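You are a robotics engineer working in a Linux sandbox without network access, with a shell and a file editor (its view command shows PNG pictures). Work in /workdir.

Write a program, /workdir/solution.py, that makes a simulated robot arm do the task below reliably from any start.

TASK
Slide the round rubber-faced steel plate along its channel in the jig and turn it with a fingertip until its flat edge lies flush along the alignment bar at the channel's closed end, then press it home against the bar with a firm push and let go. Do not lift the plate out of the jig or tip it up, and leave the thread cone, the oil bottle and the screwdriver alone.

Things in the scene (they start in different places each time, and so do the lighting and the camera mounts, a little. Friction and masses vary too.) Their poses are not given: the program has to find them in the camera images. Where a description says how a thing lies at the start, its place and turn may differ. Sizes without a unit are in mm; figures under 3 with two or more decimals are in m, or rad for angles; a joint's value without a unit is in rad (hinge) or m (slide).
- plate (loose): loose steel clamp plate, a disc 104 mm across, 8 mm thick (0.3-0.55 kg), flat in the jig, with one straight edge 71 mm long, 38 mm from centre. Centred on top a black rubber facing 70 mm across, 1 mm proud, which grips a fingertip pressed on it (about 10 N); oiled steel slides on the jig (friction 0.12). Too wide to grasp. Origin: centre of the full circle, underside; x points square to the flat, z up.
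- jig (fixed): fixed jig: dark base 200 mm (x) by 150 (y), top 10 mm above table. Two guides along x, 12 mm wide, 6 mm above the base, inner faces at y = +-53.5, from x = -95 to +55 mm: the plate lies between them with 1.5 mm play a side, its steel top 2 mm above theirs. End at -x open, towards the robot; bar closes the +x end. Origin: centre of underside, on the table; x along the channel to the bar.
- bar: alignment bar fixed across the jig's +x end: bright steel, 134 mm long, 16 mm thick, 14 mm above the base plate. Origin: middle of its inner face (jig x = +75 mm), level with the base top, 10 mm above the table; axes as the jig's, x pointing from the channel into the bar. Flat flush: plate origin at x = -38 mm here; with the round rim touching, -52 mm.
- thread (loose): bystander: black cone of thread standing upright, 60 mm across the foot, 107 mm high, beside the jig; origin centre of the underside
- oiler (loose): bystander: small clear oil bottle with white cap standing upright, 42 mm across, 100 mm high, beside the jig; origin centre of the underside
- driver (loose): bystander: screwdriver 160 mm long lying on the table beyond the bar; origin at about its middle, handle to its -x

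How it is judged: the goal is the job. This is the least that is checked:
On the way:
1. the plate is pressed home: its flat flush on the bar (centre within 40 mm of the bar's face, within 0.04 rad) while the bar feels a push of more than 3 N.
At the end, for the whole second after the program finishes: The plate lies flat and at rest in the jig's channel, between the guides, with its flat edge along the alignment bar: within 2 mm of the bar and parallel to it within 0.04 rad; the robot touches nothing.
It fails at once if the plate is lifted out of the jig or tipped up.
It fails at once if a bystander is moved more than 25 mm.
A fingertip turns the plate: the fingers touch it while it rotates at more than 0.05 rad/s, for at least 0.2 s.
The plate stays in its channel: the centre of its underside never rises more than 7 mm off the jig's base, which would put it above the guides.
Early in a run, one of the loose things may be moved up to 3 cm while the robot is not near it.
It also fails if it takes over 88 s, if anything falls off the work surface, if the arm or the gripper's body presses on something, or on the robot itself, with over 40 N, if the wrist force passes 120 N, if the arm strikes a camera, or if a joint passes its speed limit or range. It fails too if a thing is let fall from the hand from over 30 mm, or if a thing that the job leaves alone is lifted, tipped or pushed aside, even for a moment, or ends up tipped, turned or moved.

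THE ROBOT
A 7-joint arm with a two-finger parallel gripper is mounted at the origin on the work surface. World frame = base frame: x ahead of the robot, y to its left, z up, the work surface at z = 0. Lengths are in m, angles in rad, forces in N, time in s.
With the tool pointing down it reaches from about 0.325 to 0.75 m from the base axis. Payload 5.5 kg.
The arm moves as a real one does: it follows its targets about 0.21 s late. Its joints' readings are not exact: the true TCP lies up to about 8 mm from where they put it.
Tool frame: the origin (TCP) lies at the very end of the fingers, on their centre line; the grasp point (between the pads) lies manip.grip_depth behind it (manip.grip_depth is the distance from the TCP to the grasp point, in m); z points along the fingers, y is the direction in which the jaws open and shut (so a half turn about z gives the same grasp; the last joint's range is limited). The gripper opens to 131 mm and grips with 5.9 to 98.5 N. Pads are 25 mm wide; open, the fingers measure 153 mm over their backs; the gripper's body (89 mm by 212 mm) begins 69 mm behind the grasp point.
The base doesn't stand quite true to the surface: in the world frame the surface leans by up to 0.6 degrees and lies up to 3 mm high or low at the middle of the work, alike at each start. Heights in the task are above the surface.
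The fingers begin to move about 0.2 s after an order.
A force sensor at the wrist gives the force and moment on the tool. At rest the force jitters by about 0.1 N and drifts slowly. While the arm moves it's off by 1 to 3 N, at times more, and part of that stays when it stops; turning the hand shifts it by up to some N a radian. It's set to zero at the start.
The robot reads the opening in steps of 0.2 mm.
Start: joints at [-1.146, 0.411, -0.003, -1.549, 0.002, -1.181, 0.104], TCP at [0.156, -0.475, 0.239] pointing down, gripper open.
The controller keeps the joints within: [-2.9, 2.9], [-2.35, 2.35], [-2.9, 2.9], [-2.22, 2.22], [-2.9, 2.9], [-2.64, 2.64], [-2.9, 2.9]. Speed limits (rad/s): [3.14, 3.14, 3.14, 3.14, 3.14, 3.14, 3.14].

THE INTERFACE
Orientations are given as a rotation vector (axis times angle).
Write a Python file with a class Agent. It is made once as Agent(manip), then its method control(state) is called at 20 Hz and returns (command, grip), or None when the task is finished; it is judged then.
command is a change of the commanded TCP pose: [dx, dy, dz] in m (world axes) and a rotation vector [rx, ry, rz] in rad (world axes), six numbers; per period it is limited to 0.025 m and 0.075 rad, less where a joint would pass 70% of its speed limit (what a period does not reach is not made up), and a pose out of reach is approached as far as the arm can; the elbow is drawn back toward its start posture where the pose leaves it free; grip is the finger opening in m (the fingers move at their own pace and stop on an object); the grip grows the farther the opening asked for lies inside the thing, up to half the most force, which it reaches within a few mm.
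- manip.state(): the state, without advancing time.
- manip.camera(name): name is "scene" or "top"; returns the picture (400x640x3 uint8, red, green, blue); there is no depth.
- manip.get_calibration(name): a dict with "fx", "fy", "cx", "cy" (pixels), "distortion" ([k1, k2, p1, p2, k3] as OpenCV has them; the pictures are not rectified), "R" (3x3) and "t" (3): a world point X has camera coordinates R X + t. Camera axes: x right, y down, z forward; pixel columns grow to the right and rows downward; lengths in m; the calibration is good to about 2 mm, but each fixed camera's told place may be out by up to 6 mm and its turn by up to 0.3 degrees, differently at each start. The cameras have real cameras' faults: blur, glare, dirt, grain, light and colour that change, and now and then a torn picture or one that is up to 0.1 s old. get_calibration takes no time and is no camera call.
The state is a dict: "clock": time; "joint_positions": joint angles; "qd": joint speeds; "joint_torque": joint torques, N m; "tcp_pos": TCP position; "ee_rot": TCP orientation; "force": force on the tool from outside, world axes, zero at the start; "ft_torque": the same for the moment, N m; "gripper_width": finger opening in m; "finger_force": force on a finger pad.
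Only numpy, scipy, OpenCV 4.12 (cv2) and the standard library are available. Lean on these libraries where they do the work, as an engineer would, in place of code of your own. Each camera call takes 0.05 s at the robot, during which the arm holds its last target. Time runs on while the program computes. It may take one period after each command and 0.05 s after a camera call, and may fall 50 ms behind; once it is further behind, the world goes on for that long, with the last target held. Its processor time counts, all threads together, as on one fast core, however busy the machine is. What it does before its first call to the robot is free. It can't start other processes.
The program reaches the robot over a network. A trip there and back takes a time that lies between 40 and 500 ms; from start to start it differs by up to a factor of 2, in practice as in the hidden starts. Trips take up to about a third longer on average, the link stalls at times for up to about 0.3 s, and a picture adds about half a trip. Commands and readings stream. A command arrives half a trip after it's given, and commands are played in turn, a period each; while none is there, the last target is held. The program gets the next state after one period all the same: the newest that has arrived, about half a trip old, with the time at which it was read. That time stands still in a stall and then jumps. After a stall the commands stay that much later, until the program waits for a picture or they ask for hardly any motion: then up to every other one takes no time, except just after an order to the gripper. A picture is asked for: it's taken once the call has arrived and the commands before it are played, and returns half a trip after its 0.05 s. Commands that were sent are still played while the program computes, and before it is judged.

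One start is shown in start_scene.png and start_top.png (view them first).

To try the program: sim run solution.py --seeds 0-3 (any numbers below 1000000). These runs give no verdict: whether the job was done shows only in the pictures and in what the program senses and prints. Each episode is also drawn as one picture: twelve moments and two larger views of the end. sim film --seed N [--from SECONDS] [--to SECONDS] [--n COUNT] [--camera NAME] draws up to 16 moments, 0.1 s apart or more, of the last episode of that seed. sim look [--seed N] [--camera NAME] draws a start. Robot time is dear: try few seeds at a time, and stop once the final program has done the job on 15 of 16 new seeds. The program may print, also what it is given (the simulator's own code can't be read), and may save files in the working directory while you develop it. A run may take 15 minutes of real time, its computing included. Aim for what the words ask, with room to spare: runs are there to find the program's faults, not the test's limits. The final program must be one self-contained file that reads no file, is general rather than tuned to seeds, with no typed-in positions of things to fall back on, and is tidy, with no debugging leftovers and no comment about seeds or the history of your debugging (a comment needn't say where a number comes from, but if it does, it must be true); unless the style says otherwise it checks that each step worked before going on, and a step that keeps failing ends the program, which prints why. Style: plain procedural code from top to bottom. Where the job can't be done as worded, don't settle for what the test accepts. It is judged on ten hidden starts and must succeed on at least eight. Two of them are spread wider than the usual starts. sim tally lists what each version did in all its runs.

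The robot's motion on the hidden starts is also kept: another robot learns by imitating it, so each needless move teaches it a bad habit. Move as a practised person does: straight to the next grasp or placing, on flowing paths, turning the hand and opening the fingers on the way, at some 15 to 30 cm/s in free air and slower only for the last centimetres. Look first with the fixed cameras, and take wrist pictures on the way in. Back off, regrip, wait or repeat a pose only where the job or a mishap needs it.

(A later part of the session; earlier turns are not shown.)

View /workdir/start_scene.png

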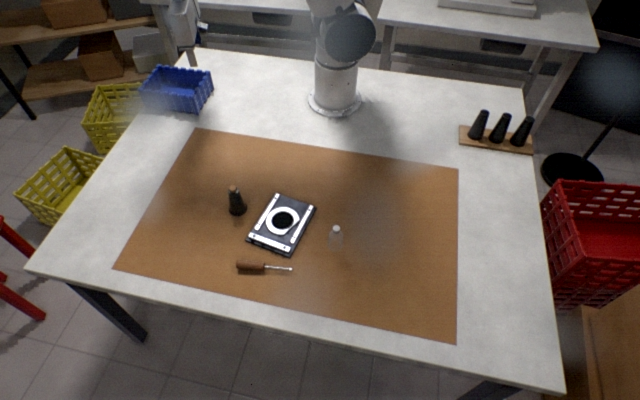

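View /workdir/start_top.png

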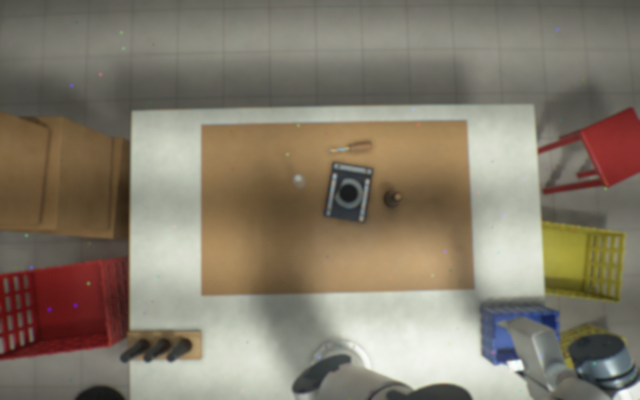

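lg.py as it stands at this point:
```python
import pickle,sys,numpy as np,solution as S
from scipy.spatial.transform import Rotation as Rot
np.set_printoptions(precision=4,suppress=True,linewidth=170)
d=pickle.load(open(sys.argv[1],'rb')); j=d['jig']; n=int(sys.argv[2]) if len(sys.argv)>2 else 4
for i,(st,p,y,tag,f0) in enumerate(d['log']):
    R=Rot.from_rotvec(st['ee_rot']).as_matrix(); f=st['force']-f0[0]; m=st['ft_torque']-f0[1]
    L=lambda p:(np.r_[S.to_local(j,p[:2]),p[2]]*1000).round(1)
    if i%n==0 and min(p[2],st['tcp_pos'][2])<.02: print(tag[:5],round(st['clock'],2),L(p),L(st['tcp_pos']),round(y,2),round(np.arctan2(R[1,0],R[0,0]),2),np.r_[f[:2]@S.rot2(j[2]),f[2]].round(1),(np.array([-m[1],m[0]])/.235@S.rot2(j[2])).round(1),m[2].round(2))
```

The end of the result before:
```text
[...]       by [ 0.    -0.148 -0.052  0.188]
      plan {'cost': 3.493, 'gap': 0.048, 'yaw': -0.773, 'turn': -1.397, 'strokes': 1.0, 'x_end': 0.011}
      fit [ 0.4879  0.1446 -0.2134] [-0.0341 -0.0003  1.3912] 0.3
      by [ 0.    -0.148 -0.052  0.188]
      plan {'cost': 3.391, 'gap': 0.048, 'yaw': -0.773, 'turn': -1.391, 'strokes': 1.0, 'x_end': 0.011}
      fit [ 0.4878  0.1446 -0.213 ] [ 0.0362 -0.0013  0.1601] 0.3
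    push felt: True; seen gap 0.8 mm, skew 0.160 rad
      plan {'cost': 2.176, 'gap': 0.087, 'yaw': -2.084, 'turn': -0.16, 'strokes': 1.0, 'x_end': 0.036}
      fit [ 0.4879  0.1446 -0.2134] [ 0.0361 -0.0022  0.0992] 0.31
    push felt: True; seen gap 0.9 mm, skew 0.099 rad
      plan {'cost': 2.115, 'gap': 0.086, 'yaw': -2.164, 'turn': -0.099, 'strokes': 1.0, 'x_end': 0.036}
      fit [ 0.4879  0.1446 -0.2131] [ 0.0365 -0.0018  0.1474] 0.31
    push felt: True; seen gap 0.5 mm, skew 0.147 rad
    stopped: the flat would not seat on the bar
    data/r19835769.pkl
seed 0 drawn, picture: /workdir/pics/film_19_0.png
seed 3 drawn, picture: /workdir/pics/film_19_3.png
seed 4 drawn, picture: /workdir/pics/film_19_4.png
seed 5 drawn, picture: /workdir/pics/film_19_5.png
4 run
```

```bash
cd /workdir; python3 lg.py data/r19827892.pkl 2; echo; python3 lg.py data/r19838023.pkl 3 | head -60; echo;  python3 lg.py data/r19835769.pkl 3 | head -45
cat > v5.py <<'E'
import pickle,sys,numpy as np,cv2,solution as S
rows=[]
for f in sys.argv[1:]:
    d=pickle.load(open(f,'rb')); V=d['views']; r=[]
    for n,v,st in V[2:]:
        j=S.fit_view(V[0 if n=='scene' else 1][1],d['jig']).jig
        g=S.to_world(j,S.make_grid(np.arange(.115,-.11,-.001),np.arange(.09,-.09,-.001)))
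        im=cv2.remap(v.image,S.project(v.cal,g,.018),None,cv2.INTER_CUBIC); im[...,1][S.plan_view(v.hidden.astype('u1'),v.cal,g,.018)>0]//=2; r.append(im)
    r=(r+[0*r[0]]*9)[:9]; rows.append(np.hstack(r))
cv2.imwrite('o.png',np.vstack(rows)[...,::-1])
E
python3 v5.py $(grep -o 'data/r.*pkl' out.txt)
```

View /workdir/o.png

```text
touch 4.97 [-31.1   0.2  19.6] [-31.2   0.1  23.6] -0.53 -0.53 [-0.4 -0.  -0. ] [-0.  0.] -0.0
touch 5.08 [-31.1   0.2  18.5] [-31.2   0.1  22.4] -0.53 -0.53 [ 0.6 -0.6  0.1] [0. 0.] -0.0
touch 5.17 [-31.1   0.2  17.4] [-31.3   0.1  21.3] -0.53 -0.53 [ 0.1 -0.4 -0.1] [ 0. -0.] 0.0
touch 5.28 [-31.1   0.2  16.3] [-31.3   0.1  20.2] -0.53 -0.53 [ 0.1  0.  -0.3] [0. 0.] 0.01
touch 5.37 [-31.1   0.2  15.2] [-31.3   0.1  19.1] -0.53 -0.53 [ 0.3 -0.1  0.3] [0. 0.] -0.0
touch 5.47 [-31.1   0.2  14.1] [-31.3   0.1  18. ] -0.53 -0.53 [-0.  0.  0.] [ 0. -0.] -0.0
touch 5.58 [-31.1   0.2  15.7] [-31.1   0.   17.2] -0.53 -0.53 [-0.8  0.5 10.1] [-1.1  0.9] 0.01
turn_ 5.67 [-31.    0.2  15.7] [-30.2  -0.4  17. ] -0.54 -0.53 [-2.1  0.9 22.4] [-2.1  1.3] 0.01
turn_ 5.78 [-30.7   0.3  15.8] [-29.2  -0.9  16.9] -0.55 -0.53 [-3.   1.1 36.5] [-3.4  1.7] 0.02
turn_ 5.88 [-29.9   0.4  15.9] [-28.7  -1.1  16.8] -0.58 -0.53 [-3.3  1.  36.2] [-3.4  1.2] 0.02
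turn_ 5.97 [-28.9   0.4  16. ] [-28.7  -1.1  16.9] -0.63 -0.53 [-2.9 -0.  29.5] [-3.2  0.1] 0.05
turn_ 6.08 [-27.5   0.4  16.1] [-28.1  -1.1  16.9] -0.68 -0.54 [-2.5 -0.7 25.4] [-2.8 -0.5] 0.06
turn_ 6.17 [-25.9   0.4  16.2] [-27.3  -0.8  17. ] -0.75 -0.56 [-1.8 -1.2 22.5] [-1.7 -0.6] 0.09
turn_ 6.28 [-24.    0.4  16.2] [-26.6  -0.6  17. ] -0.82 -0.59 [-1.3  0.1 20.6] [-1.5 -0.4] 0.09
turn_ 6.38 [-22.    0.4  16.3] [-25.7  -0.5  17. ] -0.91 -0.63 [-1.2  0.3 18.9] [-1.5 -0.3] 0.09
turn_ 6.47 [-19.8   0.4  16.3] [-24.5  -0.4  16.9] -1.0 -0.69 [-1.1 -0.7 19. ] [-1.6 -0.3] 0.08
turn_ 6.57 [-17.5   0.4  16.3] [-23.2  -0.4  16.9] -1.09 -0.74 [-1.   0.3 18.4] [-1.6 -0.3] 0.08
turn_ 6.67 [-15.1   0.4  16.3] [-21.3  -0.3  16.9] -1.19 -0.82 [-0.7  0.9 17.6] [-1.7 -0.3] 0.07
turn_ 6.78 [-12.6   0.4  16.3] [-19.4  -0.3  16.8] -1.3 -0.91 [ 0.3  0.6 17.4] [-1.8 -0.3] 0.08
turn_ 6.88 [-10.    0.4  16.3] [-17.4  -0.3  16.8] -1.4 -1.0 [-0.9 -0.3 16.5] [-1.8 -0.3] 0.08
turn_ 6.97 [-7.5  0.4 16.3] [-15.2  -0.3  16.8] -1.5 -1.09 [ 0.   0.1 17.1] [-1.9 -0.4] 0.08
turn_ 7.08 [-5.   0.4 16.3] [-12.9  -0.3  16.7] -1.61 -1.19 [-0.1 -1.  17.4] [-2.1 -0.3] 0.07
turn_ 7.17 [-2.6  0.4 16.3] [-10.5  -0.2  16.7] -1.71 -1.29 [-1.  -0.9 16.4] [-2.1 -0.2] 0.07
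turn_ 7.27 [-0.3  0.4 16.3] [-8.2 -0.2 16.6] -1.8 -1.38 [-0.2 -0.5 16.4] [-2.1  0.1] 0.07
turn_ 7.32 [ 1.9  0.4 16.3] [-7.  -0.1 16.6] -1.89 -1.44 [-0.8 -0.4 17.7] [-2.2  0.6] 0.09
turn_ 7.47 [ 3.9  0.5 16.3] [-3.2  0.3 16.6] -1.98 -1.59 [ 0.4  1.1 18.9] [-2.2  1.6] 0.11
turn_ 7.58 [ 5.8  0.7 16.3] [-0.8  0.3 16.5] -2.05 -1.68 [ 0.2  0.7 18.8] [-2.3  1.9] 0.1
turn_ 7.67 [ 7.4  0.8 16.3] [ 0.8  0.3 16.5] -2.12 -1.76 [-0.8 -0.8 18.4] [-2.3  1.5] 0.09
turn_ 7.78 [ 8.8  0.9 16.3] [ 2.7  0.3 16.5] -2.17 -1.84 [-1.2 -1.1 17.9] [-2.4  1.7] 0.1
turn_ 7.88 [ 9.8  1.1 16.3] [ 4.8  0.4 16.4] -2.22 -1.92 [-0.5 -0.7 19.3] [-2.2  1.9] 0.1
turn_ 7.97 [10.6  1.3 16.3] [ 6.6  0.6 16.4] -2.25 -2.0 [-0.9  0.4 18.6] [-2.3  1.9] 0.11
turn_ 8.07 [11.   1.5 16.2] [ 8.3  0.7 16.4] -2.26 -2.07 [ 0.2 -0.4 19. ] [-2.3  2.1] 0.1
push_ 8.18 [11.4  1.8 16.2] [ 9.9  0.9 16.4] -2.27 -2.13 [-0.1 -0.7 18.6] [-2.2  2.3] 0.11
push_ 8.28 [13.4  2.  16.2] [11.1  1.  16.3] -2.27 -2.18 [-0.8  0.9 19.2] [-2.1  2.4] 0.11
push_ 8.38 [16.7  2.2 16.1] [12.   1.2 16.4] -2.27 -2.22 [-0.1 -0.8 18.3] [-2.  2.] 0.1
push_ 8.47 [20.2  2.3 16.1] [12.2  1.1 16.4] -2.27 -2.25 [ 0.1 -1.1 16.3] [-1.6  1.2] 0.1
push_ 8.57 [23.7  2.7 16.1] [12.2  0.9 16.3] -2.27 -2.26 [-0.8  0.4 20.4] [-3.   2.9] 0.11
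push_ 8.68 [26.8  3.4 16.1] [12.9  1.  16.1] -2.27 -2.26 [-3.3  1.9 35.1] [-5.7  4.8] 0.07
push_ 8.78 [29.4  4.2 16. ] [15.5  1.  16. ] -2.27 -2.26 [-3.4  2.4 37.5] [-5.7  5.1] 0.05
push_ 8.88 [31.6  5.  15.9] [17.7  1.1 16. ] -2.27 -2.27 [-7.   1.8 40.3] [-9.3  4.9] 0.05
push_ 8.97 [33.4  5.8 15.9] [18.   1.1 15.9] -2.27 -2.27 [-13.    2.3  46.7] [-16.2   5. ] -0.01
push_ 9.07 [33.4  6.5 15.8] [18.3  1.2 15.8] -2.27 -2.27 [-20.    2.8  52.8] [-22.7   4.5] -0.12
push_ 9.18 [33.4  7.1 15.8] [18.5  1.2 15.8] -2.27 -2.27 [-25.9   2.   60. ] [-28.5   3.9] -0.2
push_ 9.28 [33.4  7.7 15.7] [18.7  1.3 15.7] -2.27 -2.27 [-31.6   1.8  67.9] [-33.9   3.5] -0.27
push_ 9.38 [30.9  8.2 15.6] [18.9  1.3 15.6] -2.27 -2.27 [-35.9   2.6  79. ] [-38.4   3.7] -0.34
push_ 9.47 [28.4  8.6 15.6] [19.   1.3 15.6] -2.27 -2.27 [-38.    1.3  81.8] [-41.    2.5] -0.37
fly 9.57 [28.4  8.6 20.1] [19.1  1.4 15.6] -2.27 -2.27 [-40.9  -1.2  77.7] [-44.2  -0.1] -0.42
fly 9.67 [27.8  8.6 32.4] [19.2  1.6 15.7] -2.27 -2.27 [-40.1  -3.   74.1] [-43.4  -2. ] -0.48
fly 9.78 [25.6  8.7 49.9] [19.2  1.6 15.7] -2.27 -2.27 [-33.9  -5.5  67.8] [-36.9  -4.5] -0.48
fly 9.88 [21.1  9.  70.4] [19.3  2.1 15.8] -2.27 -2.27 [-27.8  -6.6  56.5] [-30.5  -4.8] -0.36
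fly 9.97 [13.9  9.4 91.7] [23.3  6.  16.5] -2.27 -2.27 [-3.6 -2.6  1.5] [-3.6  0.1] 0.03

touch 5.03 [-9.6  1.  18.5] [-9.7  0.8 24.2] -0.61 -0.61 [-0.2  0.3  0.1] [-0.  0.] -0.01
touch 5.18 [-9.6  1.  16.8] [-9.7  0.8 22.4] -0.61 -0.61 [-0.1  0.1 -0. ] [0. 0.] -0.0
touch 5.33 [-9.6  1.  15.2] [-9.8  0.8 20.7] -0.61 -0.61 [ 0.1 -0.3  0.2] [ 0. -0.] -0.0
touch 5.47 [-9.6  1.  13.5] [-9.8  0.8 19.1] -0.61 -0.61 [ 0.2 -0.1 -0.1] [0. 0.] 0.0
touch 5.63 [-9.6  1.  11.9] [-9.8  0.8 17.4] -0.61 -0.61 [-0.   0.2  0. ] [ 0. -0.] 0.0
turn_ 5.78 [-9.6  1.  15.4] [-8.9  0.9 16.8] -0.62 -0.61 [-2.3 -0.4 17.1] [-2.4  0. ] 0.01
turn_ 5.93 [-9.3  1.  15.5] [-7.5  1.  16.6] -0.64 -0.61 [-4.1 -0.8 32.6] [-4.1 -0.3] 0.02
turn_ 6.08 [-8.7  1.  15.6] [-6.1  1.1 16.4] -0.7 -0.61 [-4.7 -0.7 44.8] [-5.  -0.6] 0.02
turn_ 6.23 [-7.8  0.8 15.8] [-6.   1.1 16.5] -0.78 -0.61 [-2.3 -2.2 29.3] [-2.7 -2.1] 0.06
turn_ 6.38 [-6.7  0.4 15.9] [-5.9  1.4 16.7] -0.88 -0.62 [-0.2 -1.8 19.3] [-0.8 -1.7] 0.1
turn_ 6.53 [-5.4  0.4 15.9] [-5.7  2.  16.7] -1.0 -0.66 [-0.3 -0.  17.1] [-0.8 -0.6] 0.11
turn_ 6.68 [-3.9  0.4 15.9] [-5.2  2.1 16.7] -1.14 -0.73 [-1.2 -0.3 15.9] [-0.8 -0.2] 0.09
turn_ 6.83 [-2.4  0.4 15.9] [-4.5  1.8 16.7] -1.28 -0.81 [-0.8  0.7 14.8] [-0.9 -0.2] 0.08
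turn_ 6.98 [-0.7  0.4 15.9] [-3.5  1.5 16.6] -1.43 -0.92 [ 0.   0.9 14.7] [-1.  -0.4] 0.08
turn_ 7.13 [ 1.   0.4 15.9] [-2.3  1.4 16.6] -1.59 -1.04 [-1.2 -0.  13.7] [-1.2 -0.5] 0.07
turn_ 7.28 [ 2.7  0.4 15.9] [-0.9  1.4 16.5] -1.74 -1.17 [-2.   0.5 15. ] [-1.4 -0.5] 0.06
turn_ 7.43 [ 4.3  0.4 15.8] [ 0.7  1.5 16.5] -1.89 -1.33 [-2.9  1.  14.4] [-1.6 -0.1] 0.07
turn_ 7.58 [ 5.8  0.4 15.8] [ 2.3  1.4 16.4] -2.03 -1.48 [-3.4  0.2 15.2] [-1.7 -0.3] 0.08
turn_ 7.73 [ 7.2  0.4 15.8] [ 4.   1.5 16.4] -2.16 -1.63 [-2.9  0.8 15.9] [-1.8  0. ] 0.08
turn_ 7.88 [ 8.5  0.4 15.7] [ 5.7  1.6 16.3] -2.28 -1.78 [-1.3  3.3 16.2] [-1.9  0.6] 0.07
turn_ 8.03 [ 9.5  0.4 15.7] [ 7.2  1.5 16.3] -2.37 -1.93 [-3.8  3.  17. ] [-2.1  0.5] 0.08
turn_ 8.18 [10.3  0.4 15.7] [ 8.8  1.6 16.2] -2.45 -2.07 [-3.3  1.4 16. ] [-2.3  0.7] 0.09
turn_ 8.33 [10.8  0.4 15.7] [10.1  1.6 16.2] -2.49 -2.19 [-4.7  4.1 16. ] [-2.3  1. ] 0.09
turn_ 8.48 [11.   0.4 15.6] [11.3  1.7 16.2] -2.51 -2.3 [-5.2  3.5 17.3] [-2.4  1.1] 0.09
push_ 8.63 [13.4  0.5 15.6] [12.2  1.6 16.1] -2.51 -2.39 [-4.3  3.  16.3] [-2.4  1.3] 0.1
push_ 8.78 [18.5  0.5 15.6] [12.9  1.8 16.1] -2.51 -2.45 [-3.4  4.2 16.3] [-1.7  0.9] 0.09
push_ 8.93 [23.7  0.7 15.6] [13.   1.6 16.1] -2.51 -2.49 [-4.2  5.4 15.7] [-2.4  2.3] 0.08
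push_ 9.08 [28.2  1.6 15.7] [14.   1.6 15.8] -2.51 -2.5 [-8.1  7.1 37.9] [-7.2  5.2] 0.06
push_ 9.23 [31.6  3.1 15.7] [17.3  1.7 15.7] -2.51 -2.51 [-8.1  8.4 42.9] [-7.8  6.6] 0.04
push_ 9.38 [34.2  4.6 15.6] [21.   1.7 15.6] -2.51 -2.51 [-13.9   9.7  48.4] [-13.    7.7] 0.04
push_ 9.53 [34.9  6.1 15.5] [21.4  1.7 15.5] -2.51 -2.51 [-26.   10.   64.2] [-25.    7.4] -0.08
push_ 9.68 [34.9  7.6 15.4] [21.8  1.8 15.4] -2.51 -2.51 [-35.1   8.7  73. ] [-34.3   5.6] -0.22
push_ 9.83 [32.4  8.5 15.3] [22.1  1.9 15.3] -2.51 -2.51 [-42.4   6.8  81.4] [-42.    3.2] -0.35
fly 9.98 [29.9  8.7 16.4] [22.2  2.  15.3] -2.51 -2.51 [-46.9   4.2  87.6] [-46.6   0.5] -0.42
fly 10.13 [29.3  8.4 32.1] [22.4  2.2 15.3] -2.51 -2.52 [-49.5   0.6  86.7] [-49.   -3.7] -0.54
fly 10.28 [25.6  6.8 59.8] [22.6  2.7 15.4] -2.51 -2.52 [-44.8  -2.8  76.4] [-44.2  -7. ] -0.74
fly 10.43 [16.6  2.8 91.6] [22.6  3.  15.5] -2.51 -2.52 [-34.8  -4.3  60. ] [-33.4  -8. ] -0.65
fly 10.58 [  3.3  -3.1 120.8] [29.1  9.2 19.1] -2.51 -2.51 [-1.8  5.  -2.3] [0.  1.2] 0.0
touch 13.44 [29.3  1.2 18.5] [29.5  1.1 21.9] -1.95 -1.95 [0.1 0.1 0.4] [-0. -0.] -0.0
touch 13.59 [29.3  1.2 16.8] [29.6  1.3 20.1] -1.95 -1.95 [-0.  -0.1 -0.1] [ 0.1 -0. ] 0.0
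touch 13.74 [29.3  1.2 15.2] [29.2  1.9 18.3] -1.95 -1.95 [ 0.1 -0.3 -0.1] [ 0. -0.] -0.0
touch 13.89 [29.3  1.2 13.5] [29.5  0.8 16.8] -1.95 -1.95 [ 0.3 -0.  -0.2] [ 0.  -0.1] -0.0
turn_ 14.04 [29.3  1.2 15.1] [29.6  0.7 16.3] -1.96 -1.95 [-3.4  0.6 18.8] [-5.   0.4] -0.01
turn_ 14.19 [29.3  1.2 15.2] [29.7  0.7 16.2] -2.03 -1.95 [-5.5  0.6 29.7] [-7.3  0.6] -0.03
turn_ 14.33 [29.3  1.2 15.3] [29.7  0.7 16.2] -2.17 -1.95 [-3.6  0.6 25.3] [-4.9  0.9] 0.1
turn_ 14.49 [29.3  1.2 15.4] [29.7 -0.1 16.2] -2.32 -2.01 [-0.9 -0.9 28.4] [-2.7  0.2] 0.14
turn_ 14.64 [29.3  1.2 15.6] [30.6  0.1 16.2] -2.44 -2.12 [-0.7  0.2 26. ] [-2.2  0. ] 0.14
turn_ 14.78 [29.3  1.2 15.7] [30.4 -0.  16.1] -2.49 -2.25 [-0.4 -1.7 25.2] [-2.1 -1.3] 0.2
push_ 14.94 [31.6  0.8 15.8] [29.6 -1.2 16. ] -2.49 -2.38 [-3.  -1.9 26.5] [-4.3 -2.4] 0.24
push_ 15.09 [34.2  0.3 15.8] [29.  -1.5 16. ] -2.49 -2.45 [-4.1 -2.9 27. ] [-5.5 -3. ] 0.29
push_ 15.24 [36.2 -0.4 15.8] [28.9 -1.6 16. ] -2.49 -2.47 [-5.4 -3.6 26.5] [-7.2 -4.3] 0.32
push_ 15.39 [37.8 -0.7 15.8] [29.1 -1.8 16. ] -2.49 -2.48 [-10.7   1.9  27.4] [-12.5   1.3] 0.33
push_ 15.54 [37.8 -0.4 15.8] [29.5 -2.  15.9] -2.49 -2.48 [-15.8   2.9  33.4] [-17.5   2.4] 0.44
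push_ 15.69 [37.8  0.1 15.7] [30.2 -2.4 15.9] -2.49 -2.48 [-19.    3.   38.4] [-20.3   2.4] 0.54
push_ 15.84 [34.1  0.6 15.7] [30.4 -2.6 15.8] -2.49 -2.48 [-22.1   3.5  47. ] [-23.5   2.6] 0.59
fly 15.99 [32.8  0.7 20.2] [30.4 -2.6 15.7] -2.49 -2.48 [-24.4   2.   54.1] [-26.1   1.1] 0.62
fly 16.14 [31.5  0.2 40.7] [30.4 -2.5 15.7] -2.49 -2.48 [-19.6   2.7  59.4] [-21.4   1.8] 0.64
fly 16.29 [26.1 -2.1 70.4] [30.3 -2.6 16.3] -2.49 -2.49 [-3.5 -0.9  6. ] [-3.5 -1.1] 0.08
touch 18.96 [32.7  1.7 19.6] [32.9  1.7 23.2] -2.49 -2.49 [ 0.1 -0.   0.3] [-0. -0.] 0.0
touch 19.11 [32.7  1.7 17.9] [32.7  1.6 21.5] -2.49 -2.49 [ 0.  -0.  -0.5] [-0. -0.] -0.0

touch 5.4 [-34.1  -0.3  19.6] [-34.2  -0.4  24. ] -0.77 -0.77 [ 0.4 -0.3 -0.2] [-0. -0.] -0.01
touch 5.56 [-34.1  -0.3  17.9] [-34.3  -0.4  22.1] -0.77 -0.77 [ 0.6 -0.4 -0.1] [ 0.  -0.1] -0.01
touch 5.71 [-34.1  -0.3  16.3] [-34.3  -0.4  20.4] -0.77 -0.77 [ 0.3 -0.3  0.5] [ 0.1 -0.1] -0.02
touch 5.86 [-34.1  -0.3  14.6] [-34.3  -0.4  18.8] -0.77 -0.77 [-0.  -0.4  0.7] [-0. -0.] 0.01
touch 6.01 [-34.1  -0.3  16.4] [-33.9  -0.4  17.8] -0.77 -0.77 [-2.1 -0.4 14.4] [-2.4 -0.3] 0.02
turn_ 6.16 [-33.4  -0.3  16.4] [-32.5  -0.2  17.5] -0.8 -0.77 [-3.8 -0.8 31.9] [-4.3 -1.1] 0.02
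turn_ 6.31 [-31.4  -0.5  16.6] [-31.8  -0.1  17.5] -0.86 -0.77 [-3.8 -1.5 31.8] [-4.1 -1.9] 0.03
turn_ 6.46 [-28.3  -0.8  16.7] [-31.4   0.2  17.6] -0.95 -0.78 [-2.5 -1.6 24.4] [-3.1 -2.2] 0.07
turn_ 6.6 [-24.4  -1.   16.8] [-30.1   0.9  17.6] -1.07 -0.81 [-1.7 -0.2 20.4] [-2.2 -1.2] 0.09
turn_ 6.76 [-19.8  -1.   16.8] [-28.1   0.8  17.6] -1.21 -0.88 [-1.6 -1.2 18.9] [-2.1 -0.6] 0.07
turn_ 6.91 [-14.9  -1.   16.9] [-25.1   0.4  17.5] -1.36 -0.97 [-1.2  0.8 17.1] [-2.1 -0.6] 0.06
turn_ 7.05 [-9.9 -1.  16.9] [-21.6   0.2  17.5] -1.52 -1.09 [-0.7  0.8 17.5] [-2.1 -0.5] 0.06
turn_ 7.21 [-4.9 -1.  16.9] [-16.9   0.1  17.4] -1.67 -1.24 [-1.8  1.3 17.3] [-2.1 -0.4] 0.04
turn_ 7.36 [-0.2 -1.  16.9] [-12.1   0.1  17.4] -1.82 -1.39 [-0.4  1.3 17.4] [-2.1 -0.1] 0.04
turn_ 7.51 [ 3.9 -1.  16.8] [-7.2  0.1 17.3] -1.95 -1.54 [ 0.5  1.3 16.8] [-2.1  0.1] 0.04
turn_ 7.65 [ 7.3 -1.  16.8] [-2.6  0.1 17.2] -2.05 -1.68 [ 0.6  0.9 16.4] [-2.   0.2] 0.03
turn_ 7.81 [ 9.7 -1.  16.8] [ 2.2  0.1 17.1] -2.13 -1.83 [ 0.7  1.2 16.4] [-2.   0.4] 0.04
turn_ 7.96 [10.9 -1.  16.7] [ 6.2  0.1 17.1] -2.16 -1.95 [ 1.2  1.4 16.4] [-1.9  0.7] 0.04
push_ 8.1 [12.2 -1.  16.7] [ 9.3  0.5 17. ] -2.16 -2.05 [ 1.2  1.9 16.8] [-1.9  1.4] 0.05
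push_ 8.26 [16.7 -0.8 16.7] [11.7  0.7 17. ] -2.16 -2.12 [ 2.2  2.4 16.9] [-1.5  1.2] 0.06
push_ 8.41 [22.  -0.8 16.6] [12.1  1.  17. ] -2.16 -2.15 [ 2.4  1.5 13.8] [-0.7  0.7] 0.05
push_ 8.56 [26.8  0.2 16.6] [14.2  0.9 17. ] -2.16 -2.16 [ 0.7  5.4 15.1] [-2.9  4.1] -0.0
push_ 8.7 [30.5  1.  16.5] [18.3  1.  17.1] -2.16 -2.16 [ 1.9  3.6 11.4] [-2.1  3.7] -0.03
push_ 8.86 [33.4  1.7 16.5] [23.4  1.1 17.1] -2.16 -2.16 [ 1.2  3.3 10. ] [-1.8  2.9] -0.02
push_ 9.0 [35.6  2.  16.4] [26.6  1.1 16.9] -2.16 -2.16 [-3.2  2.2 14.7] [-6.3  2.2] 0.02
push_ 9.16 [36.8  2.1 16.4] [27.5  0.9 16.8] -2.16 -2.16 [-10.8   1.3  24.7] [-14.5   0.8] 0.21
push_ 9.31 [36.8  2.1 16.6] [27.9  0.8 16.6] -2.16 -2.16 [-18.    0.9  35. ] [-21.7   0.3] 0.33
push_ 9.46 [35.5  2.1 16.5] [28.2  0.8 16.5] -2.16 -2.16 [-24.6   1.4  48.3] [-28.3   0.7] 0.41
push_ 9.61 [31.8  2.1 16.4] [28.3  0.8 16.3] -2.16 -2.16 [-29.8   1.8  65.9] [-33.9   1.1] 0.46
fly 9.76 [31.6  2.  26.2] [28.4  0.8 16.2] -2.16 -2.16 [-33.7   0.5  73.4] [-38.1  -0.5] 0.5
fly 9.91 [29.3  0.8 50.4] [28.3  0.8 16.3] -2.16 -2.16 [-24.    0.3  60.4] [-28.   -0.6] 0.51
fly 10.06 [22.4 -2.8 81.3] [28.4  1.  16.9] -2.16 -2.16 [-7.5 -1.3 15.3] [-10.7  -1.5] 0.16
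touch 12.75 [36.2 -1.3 19. ] [36.1 -1.3 22.9] -2.08 -2.08 [-0.1  0.3 -0. ] [-0.1  0. ] 0.0
touch 12.9 [36.2 -1.3 17.4] [36.1 -1.4 21.1] -2.08 -2.08 [-0.2  0.  -0.4] [0. 0.] -0.0
touch 13.05 [36.2 -1.3 15.7] [36.  -1.4 19.5] -2.08 -2.08 [-0.1  0.  -0.2] [-0.  0.] -0.0
touch 13.2 [36.2 -1.3 14.1] [36.  -1.4 17.8] -2.08 -2.09 [-0.   0.2 -0.8] [0. 0.] -0.0
touch 13.35 [36.2 -1.3 15.7] [36.2 -1.4 17.1] -2.08 -2.08 [-3.4 -0.1 16.2] [-4.7  0.3] 0.01
turn_ 13.49 [36.2 -1.3 15.8] [36.4 -1.5 16.8] -2.19 -2.08 [-7.6 -0.4 32. ] [-9.7  0.4] 0.06
push_ 13.64 [36.6 -1.3 15.9] [36.4 -1.5 16.8] -2.24 -2.09 [-8.8 -0.2 35.5] [-10.8   0.4] 0.13
push_ 13.8 [38.1 -1.4 16.1] [36.2 -2.  16.7] -2.24 -2.13 [-7.9 -2.9 41.4] [-9.8 -2.2] 0.54
push_ 13.95 [39.6 -1.8 16.2] [36.1 -2.9 16.7] -2.24 -2.2 [-8.5 -2.9 41.3] [-10.9  -2.2] 0.54
push_ 14.1 [41.1 -2.2 16.4] [36.1 -3.1 16.6] -2.24 -2.23 [-11.1  -3.2  42.1] [-12.8  -2.8] 0.61
push_ 14.24 [42.6 -3.  16.5] [36.2 -3.  16.7] -2.24 -2.23 [-10.4  -4.3  39.4] [-12.8  -3.9] 0.54
push_ 14.39 [43.6 -3.1 16.4] [36.3 -3.1 16.7] -2.24 -2.24 [-14.6   0.5  38.6] [-16.9   1.3] 0.51
push_ 14.55 [43.6 -2.5 16.4] [36.4 -3.1 16.7] -2.24 -2.24 [-18.9   2.5  41.7] [-20.8   3.3] 0.5
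```

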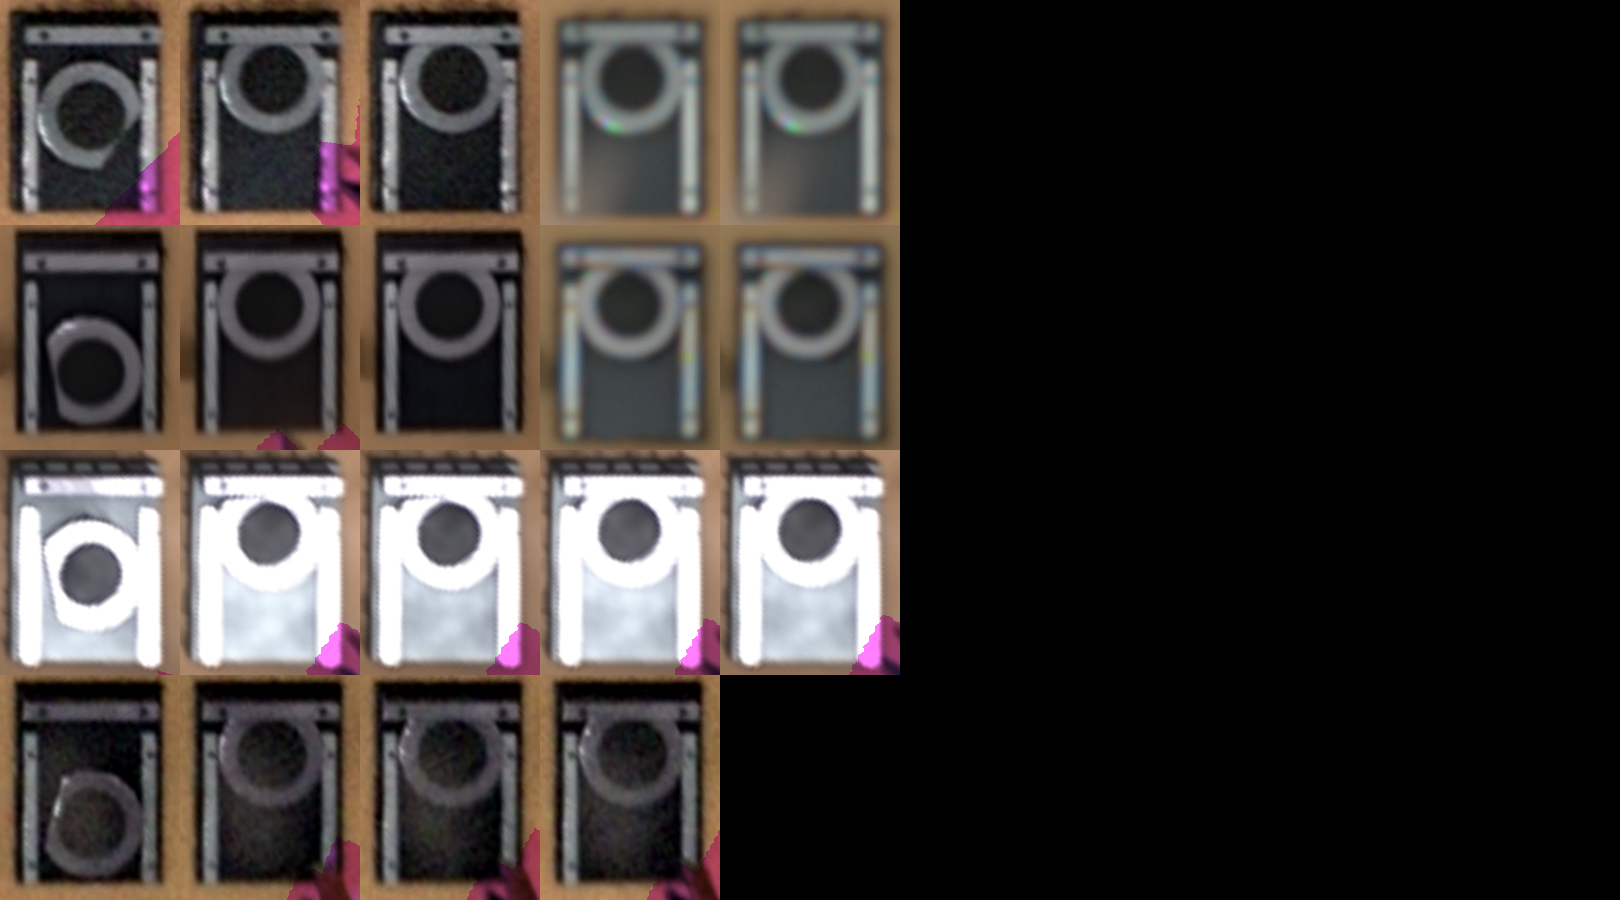

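```bash
cd /workdir; cat > off3.py <<'E'
import pickle,glob,sys,numpy as np,cv2,solution as S
from scipy.optimize import least_squares
np.set_printoptions(precision=4,suppress=True,linewidth=170)
for f in sorted(glob.glob('data/r*.pkl'))[3:]:
    d=pickle.load(open(f,'rb')); V=d['views']; a=S.fit_view(V[0][1],d['jig']); b=S.fit_view(V[1][1],d['jig']); out=[]
    for n,v,_ in V[3:]:
        j=(a if n=='scene' else b).jig; r=S.fit_view(v,j); px=S.jig_pixels(v,j)
        s=least_squares(lambda u:S.model_error(np.r_[j,u],px),np.r_[r.plate,.004],x_scale=[.002,.002,.05,.0005])
        out.append('%s %.1f/%.1f'%(n,r.plate[0]*1e3,s.x[0]*1e3))
    print(f,'%.1f'%((a.plate[0]-b.plate[0])*1e3),out)
    L=d['log']; X=[];Y=[]
    for i in range(12,len(L)):
        st=L[i][0]; F=st['force']-L[i][4][0]; m=st['ft_torque']-L[i][4][1]
        if F[2]>8 and L[i][3]!='fly' and L[i-12][3]!='fly':
            p=L[i-9][1]; r=p[:2]/np.linalg.norm(p[:2]); e=st['tcp_pos']-p
            X.append([np.array([-m[1],m[0]])/.235@r,F[2]]); Y.append([e[:2]@r*1e3,e[2]*1e3])
    print('   C',np.linalg.lstsq(np.c_[X,np.ones(len(X))],np.array(Y),rcond=None)[0].T.round(3).tolist())
E
python3 off3.py
```

```text
data/r19762224.pkl -0.1 ['scene 36.9/37.3']
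   C [[0.431, 0.08, 2.94], [0.038, 0.018, 1.093]]
data/r19764172.pkl 0.1 ['scene 35.2/35.4']
   C [[0.419, 0.136, 1.55], [-0.001, 0.0, 0.843]]
data/r19768134.pkl 1.3 ['scene 37.0/37.2']
   C [[0.512, 0.073, 2.418], [0.04, -0.02, 1.352]]
data/r19827892.pkl -0.4 ['scene 34.2/35.2', 'scene 34.3/35.1', 'top 36.1/36.1', 'top 36.1/36.1']
   C [[0.479, 0.021, 3.216], [0.122, 0.06, -0.466]]
data/r19829597.pkl 0.1 ['scene 35.3/35.4', 'scene 35.1/35.4', 'top 35.8/35.9', 'top 35.8/35.9']
   C [[0.426, 0.158, 0.922], [0.013, -0.002, 0.91]]
data/r19835769.pkl -2.5 ['scene 36.2/36.0', 'scene 36.1/36.2', 'scene 36.5/36.5']
   C [[0.585, 0.104, 1.591], [0.141, 0.079, -0.479]]
data/r19838023.pkl -0.6 ['scene 29.1/31.3', 'scene 29.3/31.0', 'scene 32.7/34.4', 'scene 33.4/34.8']
   C [[0.457, 0.025, 2.045], [0.085, 0.032, 0.37]]
```

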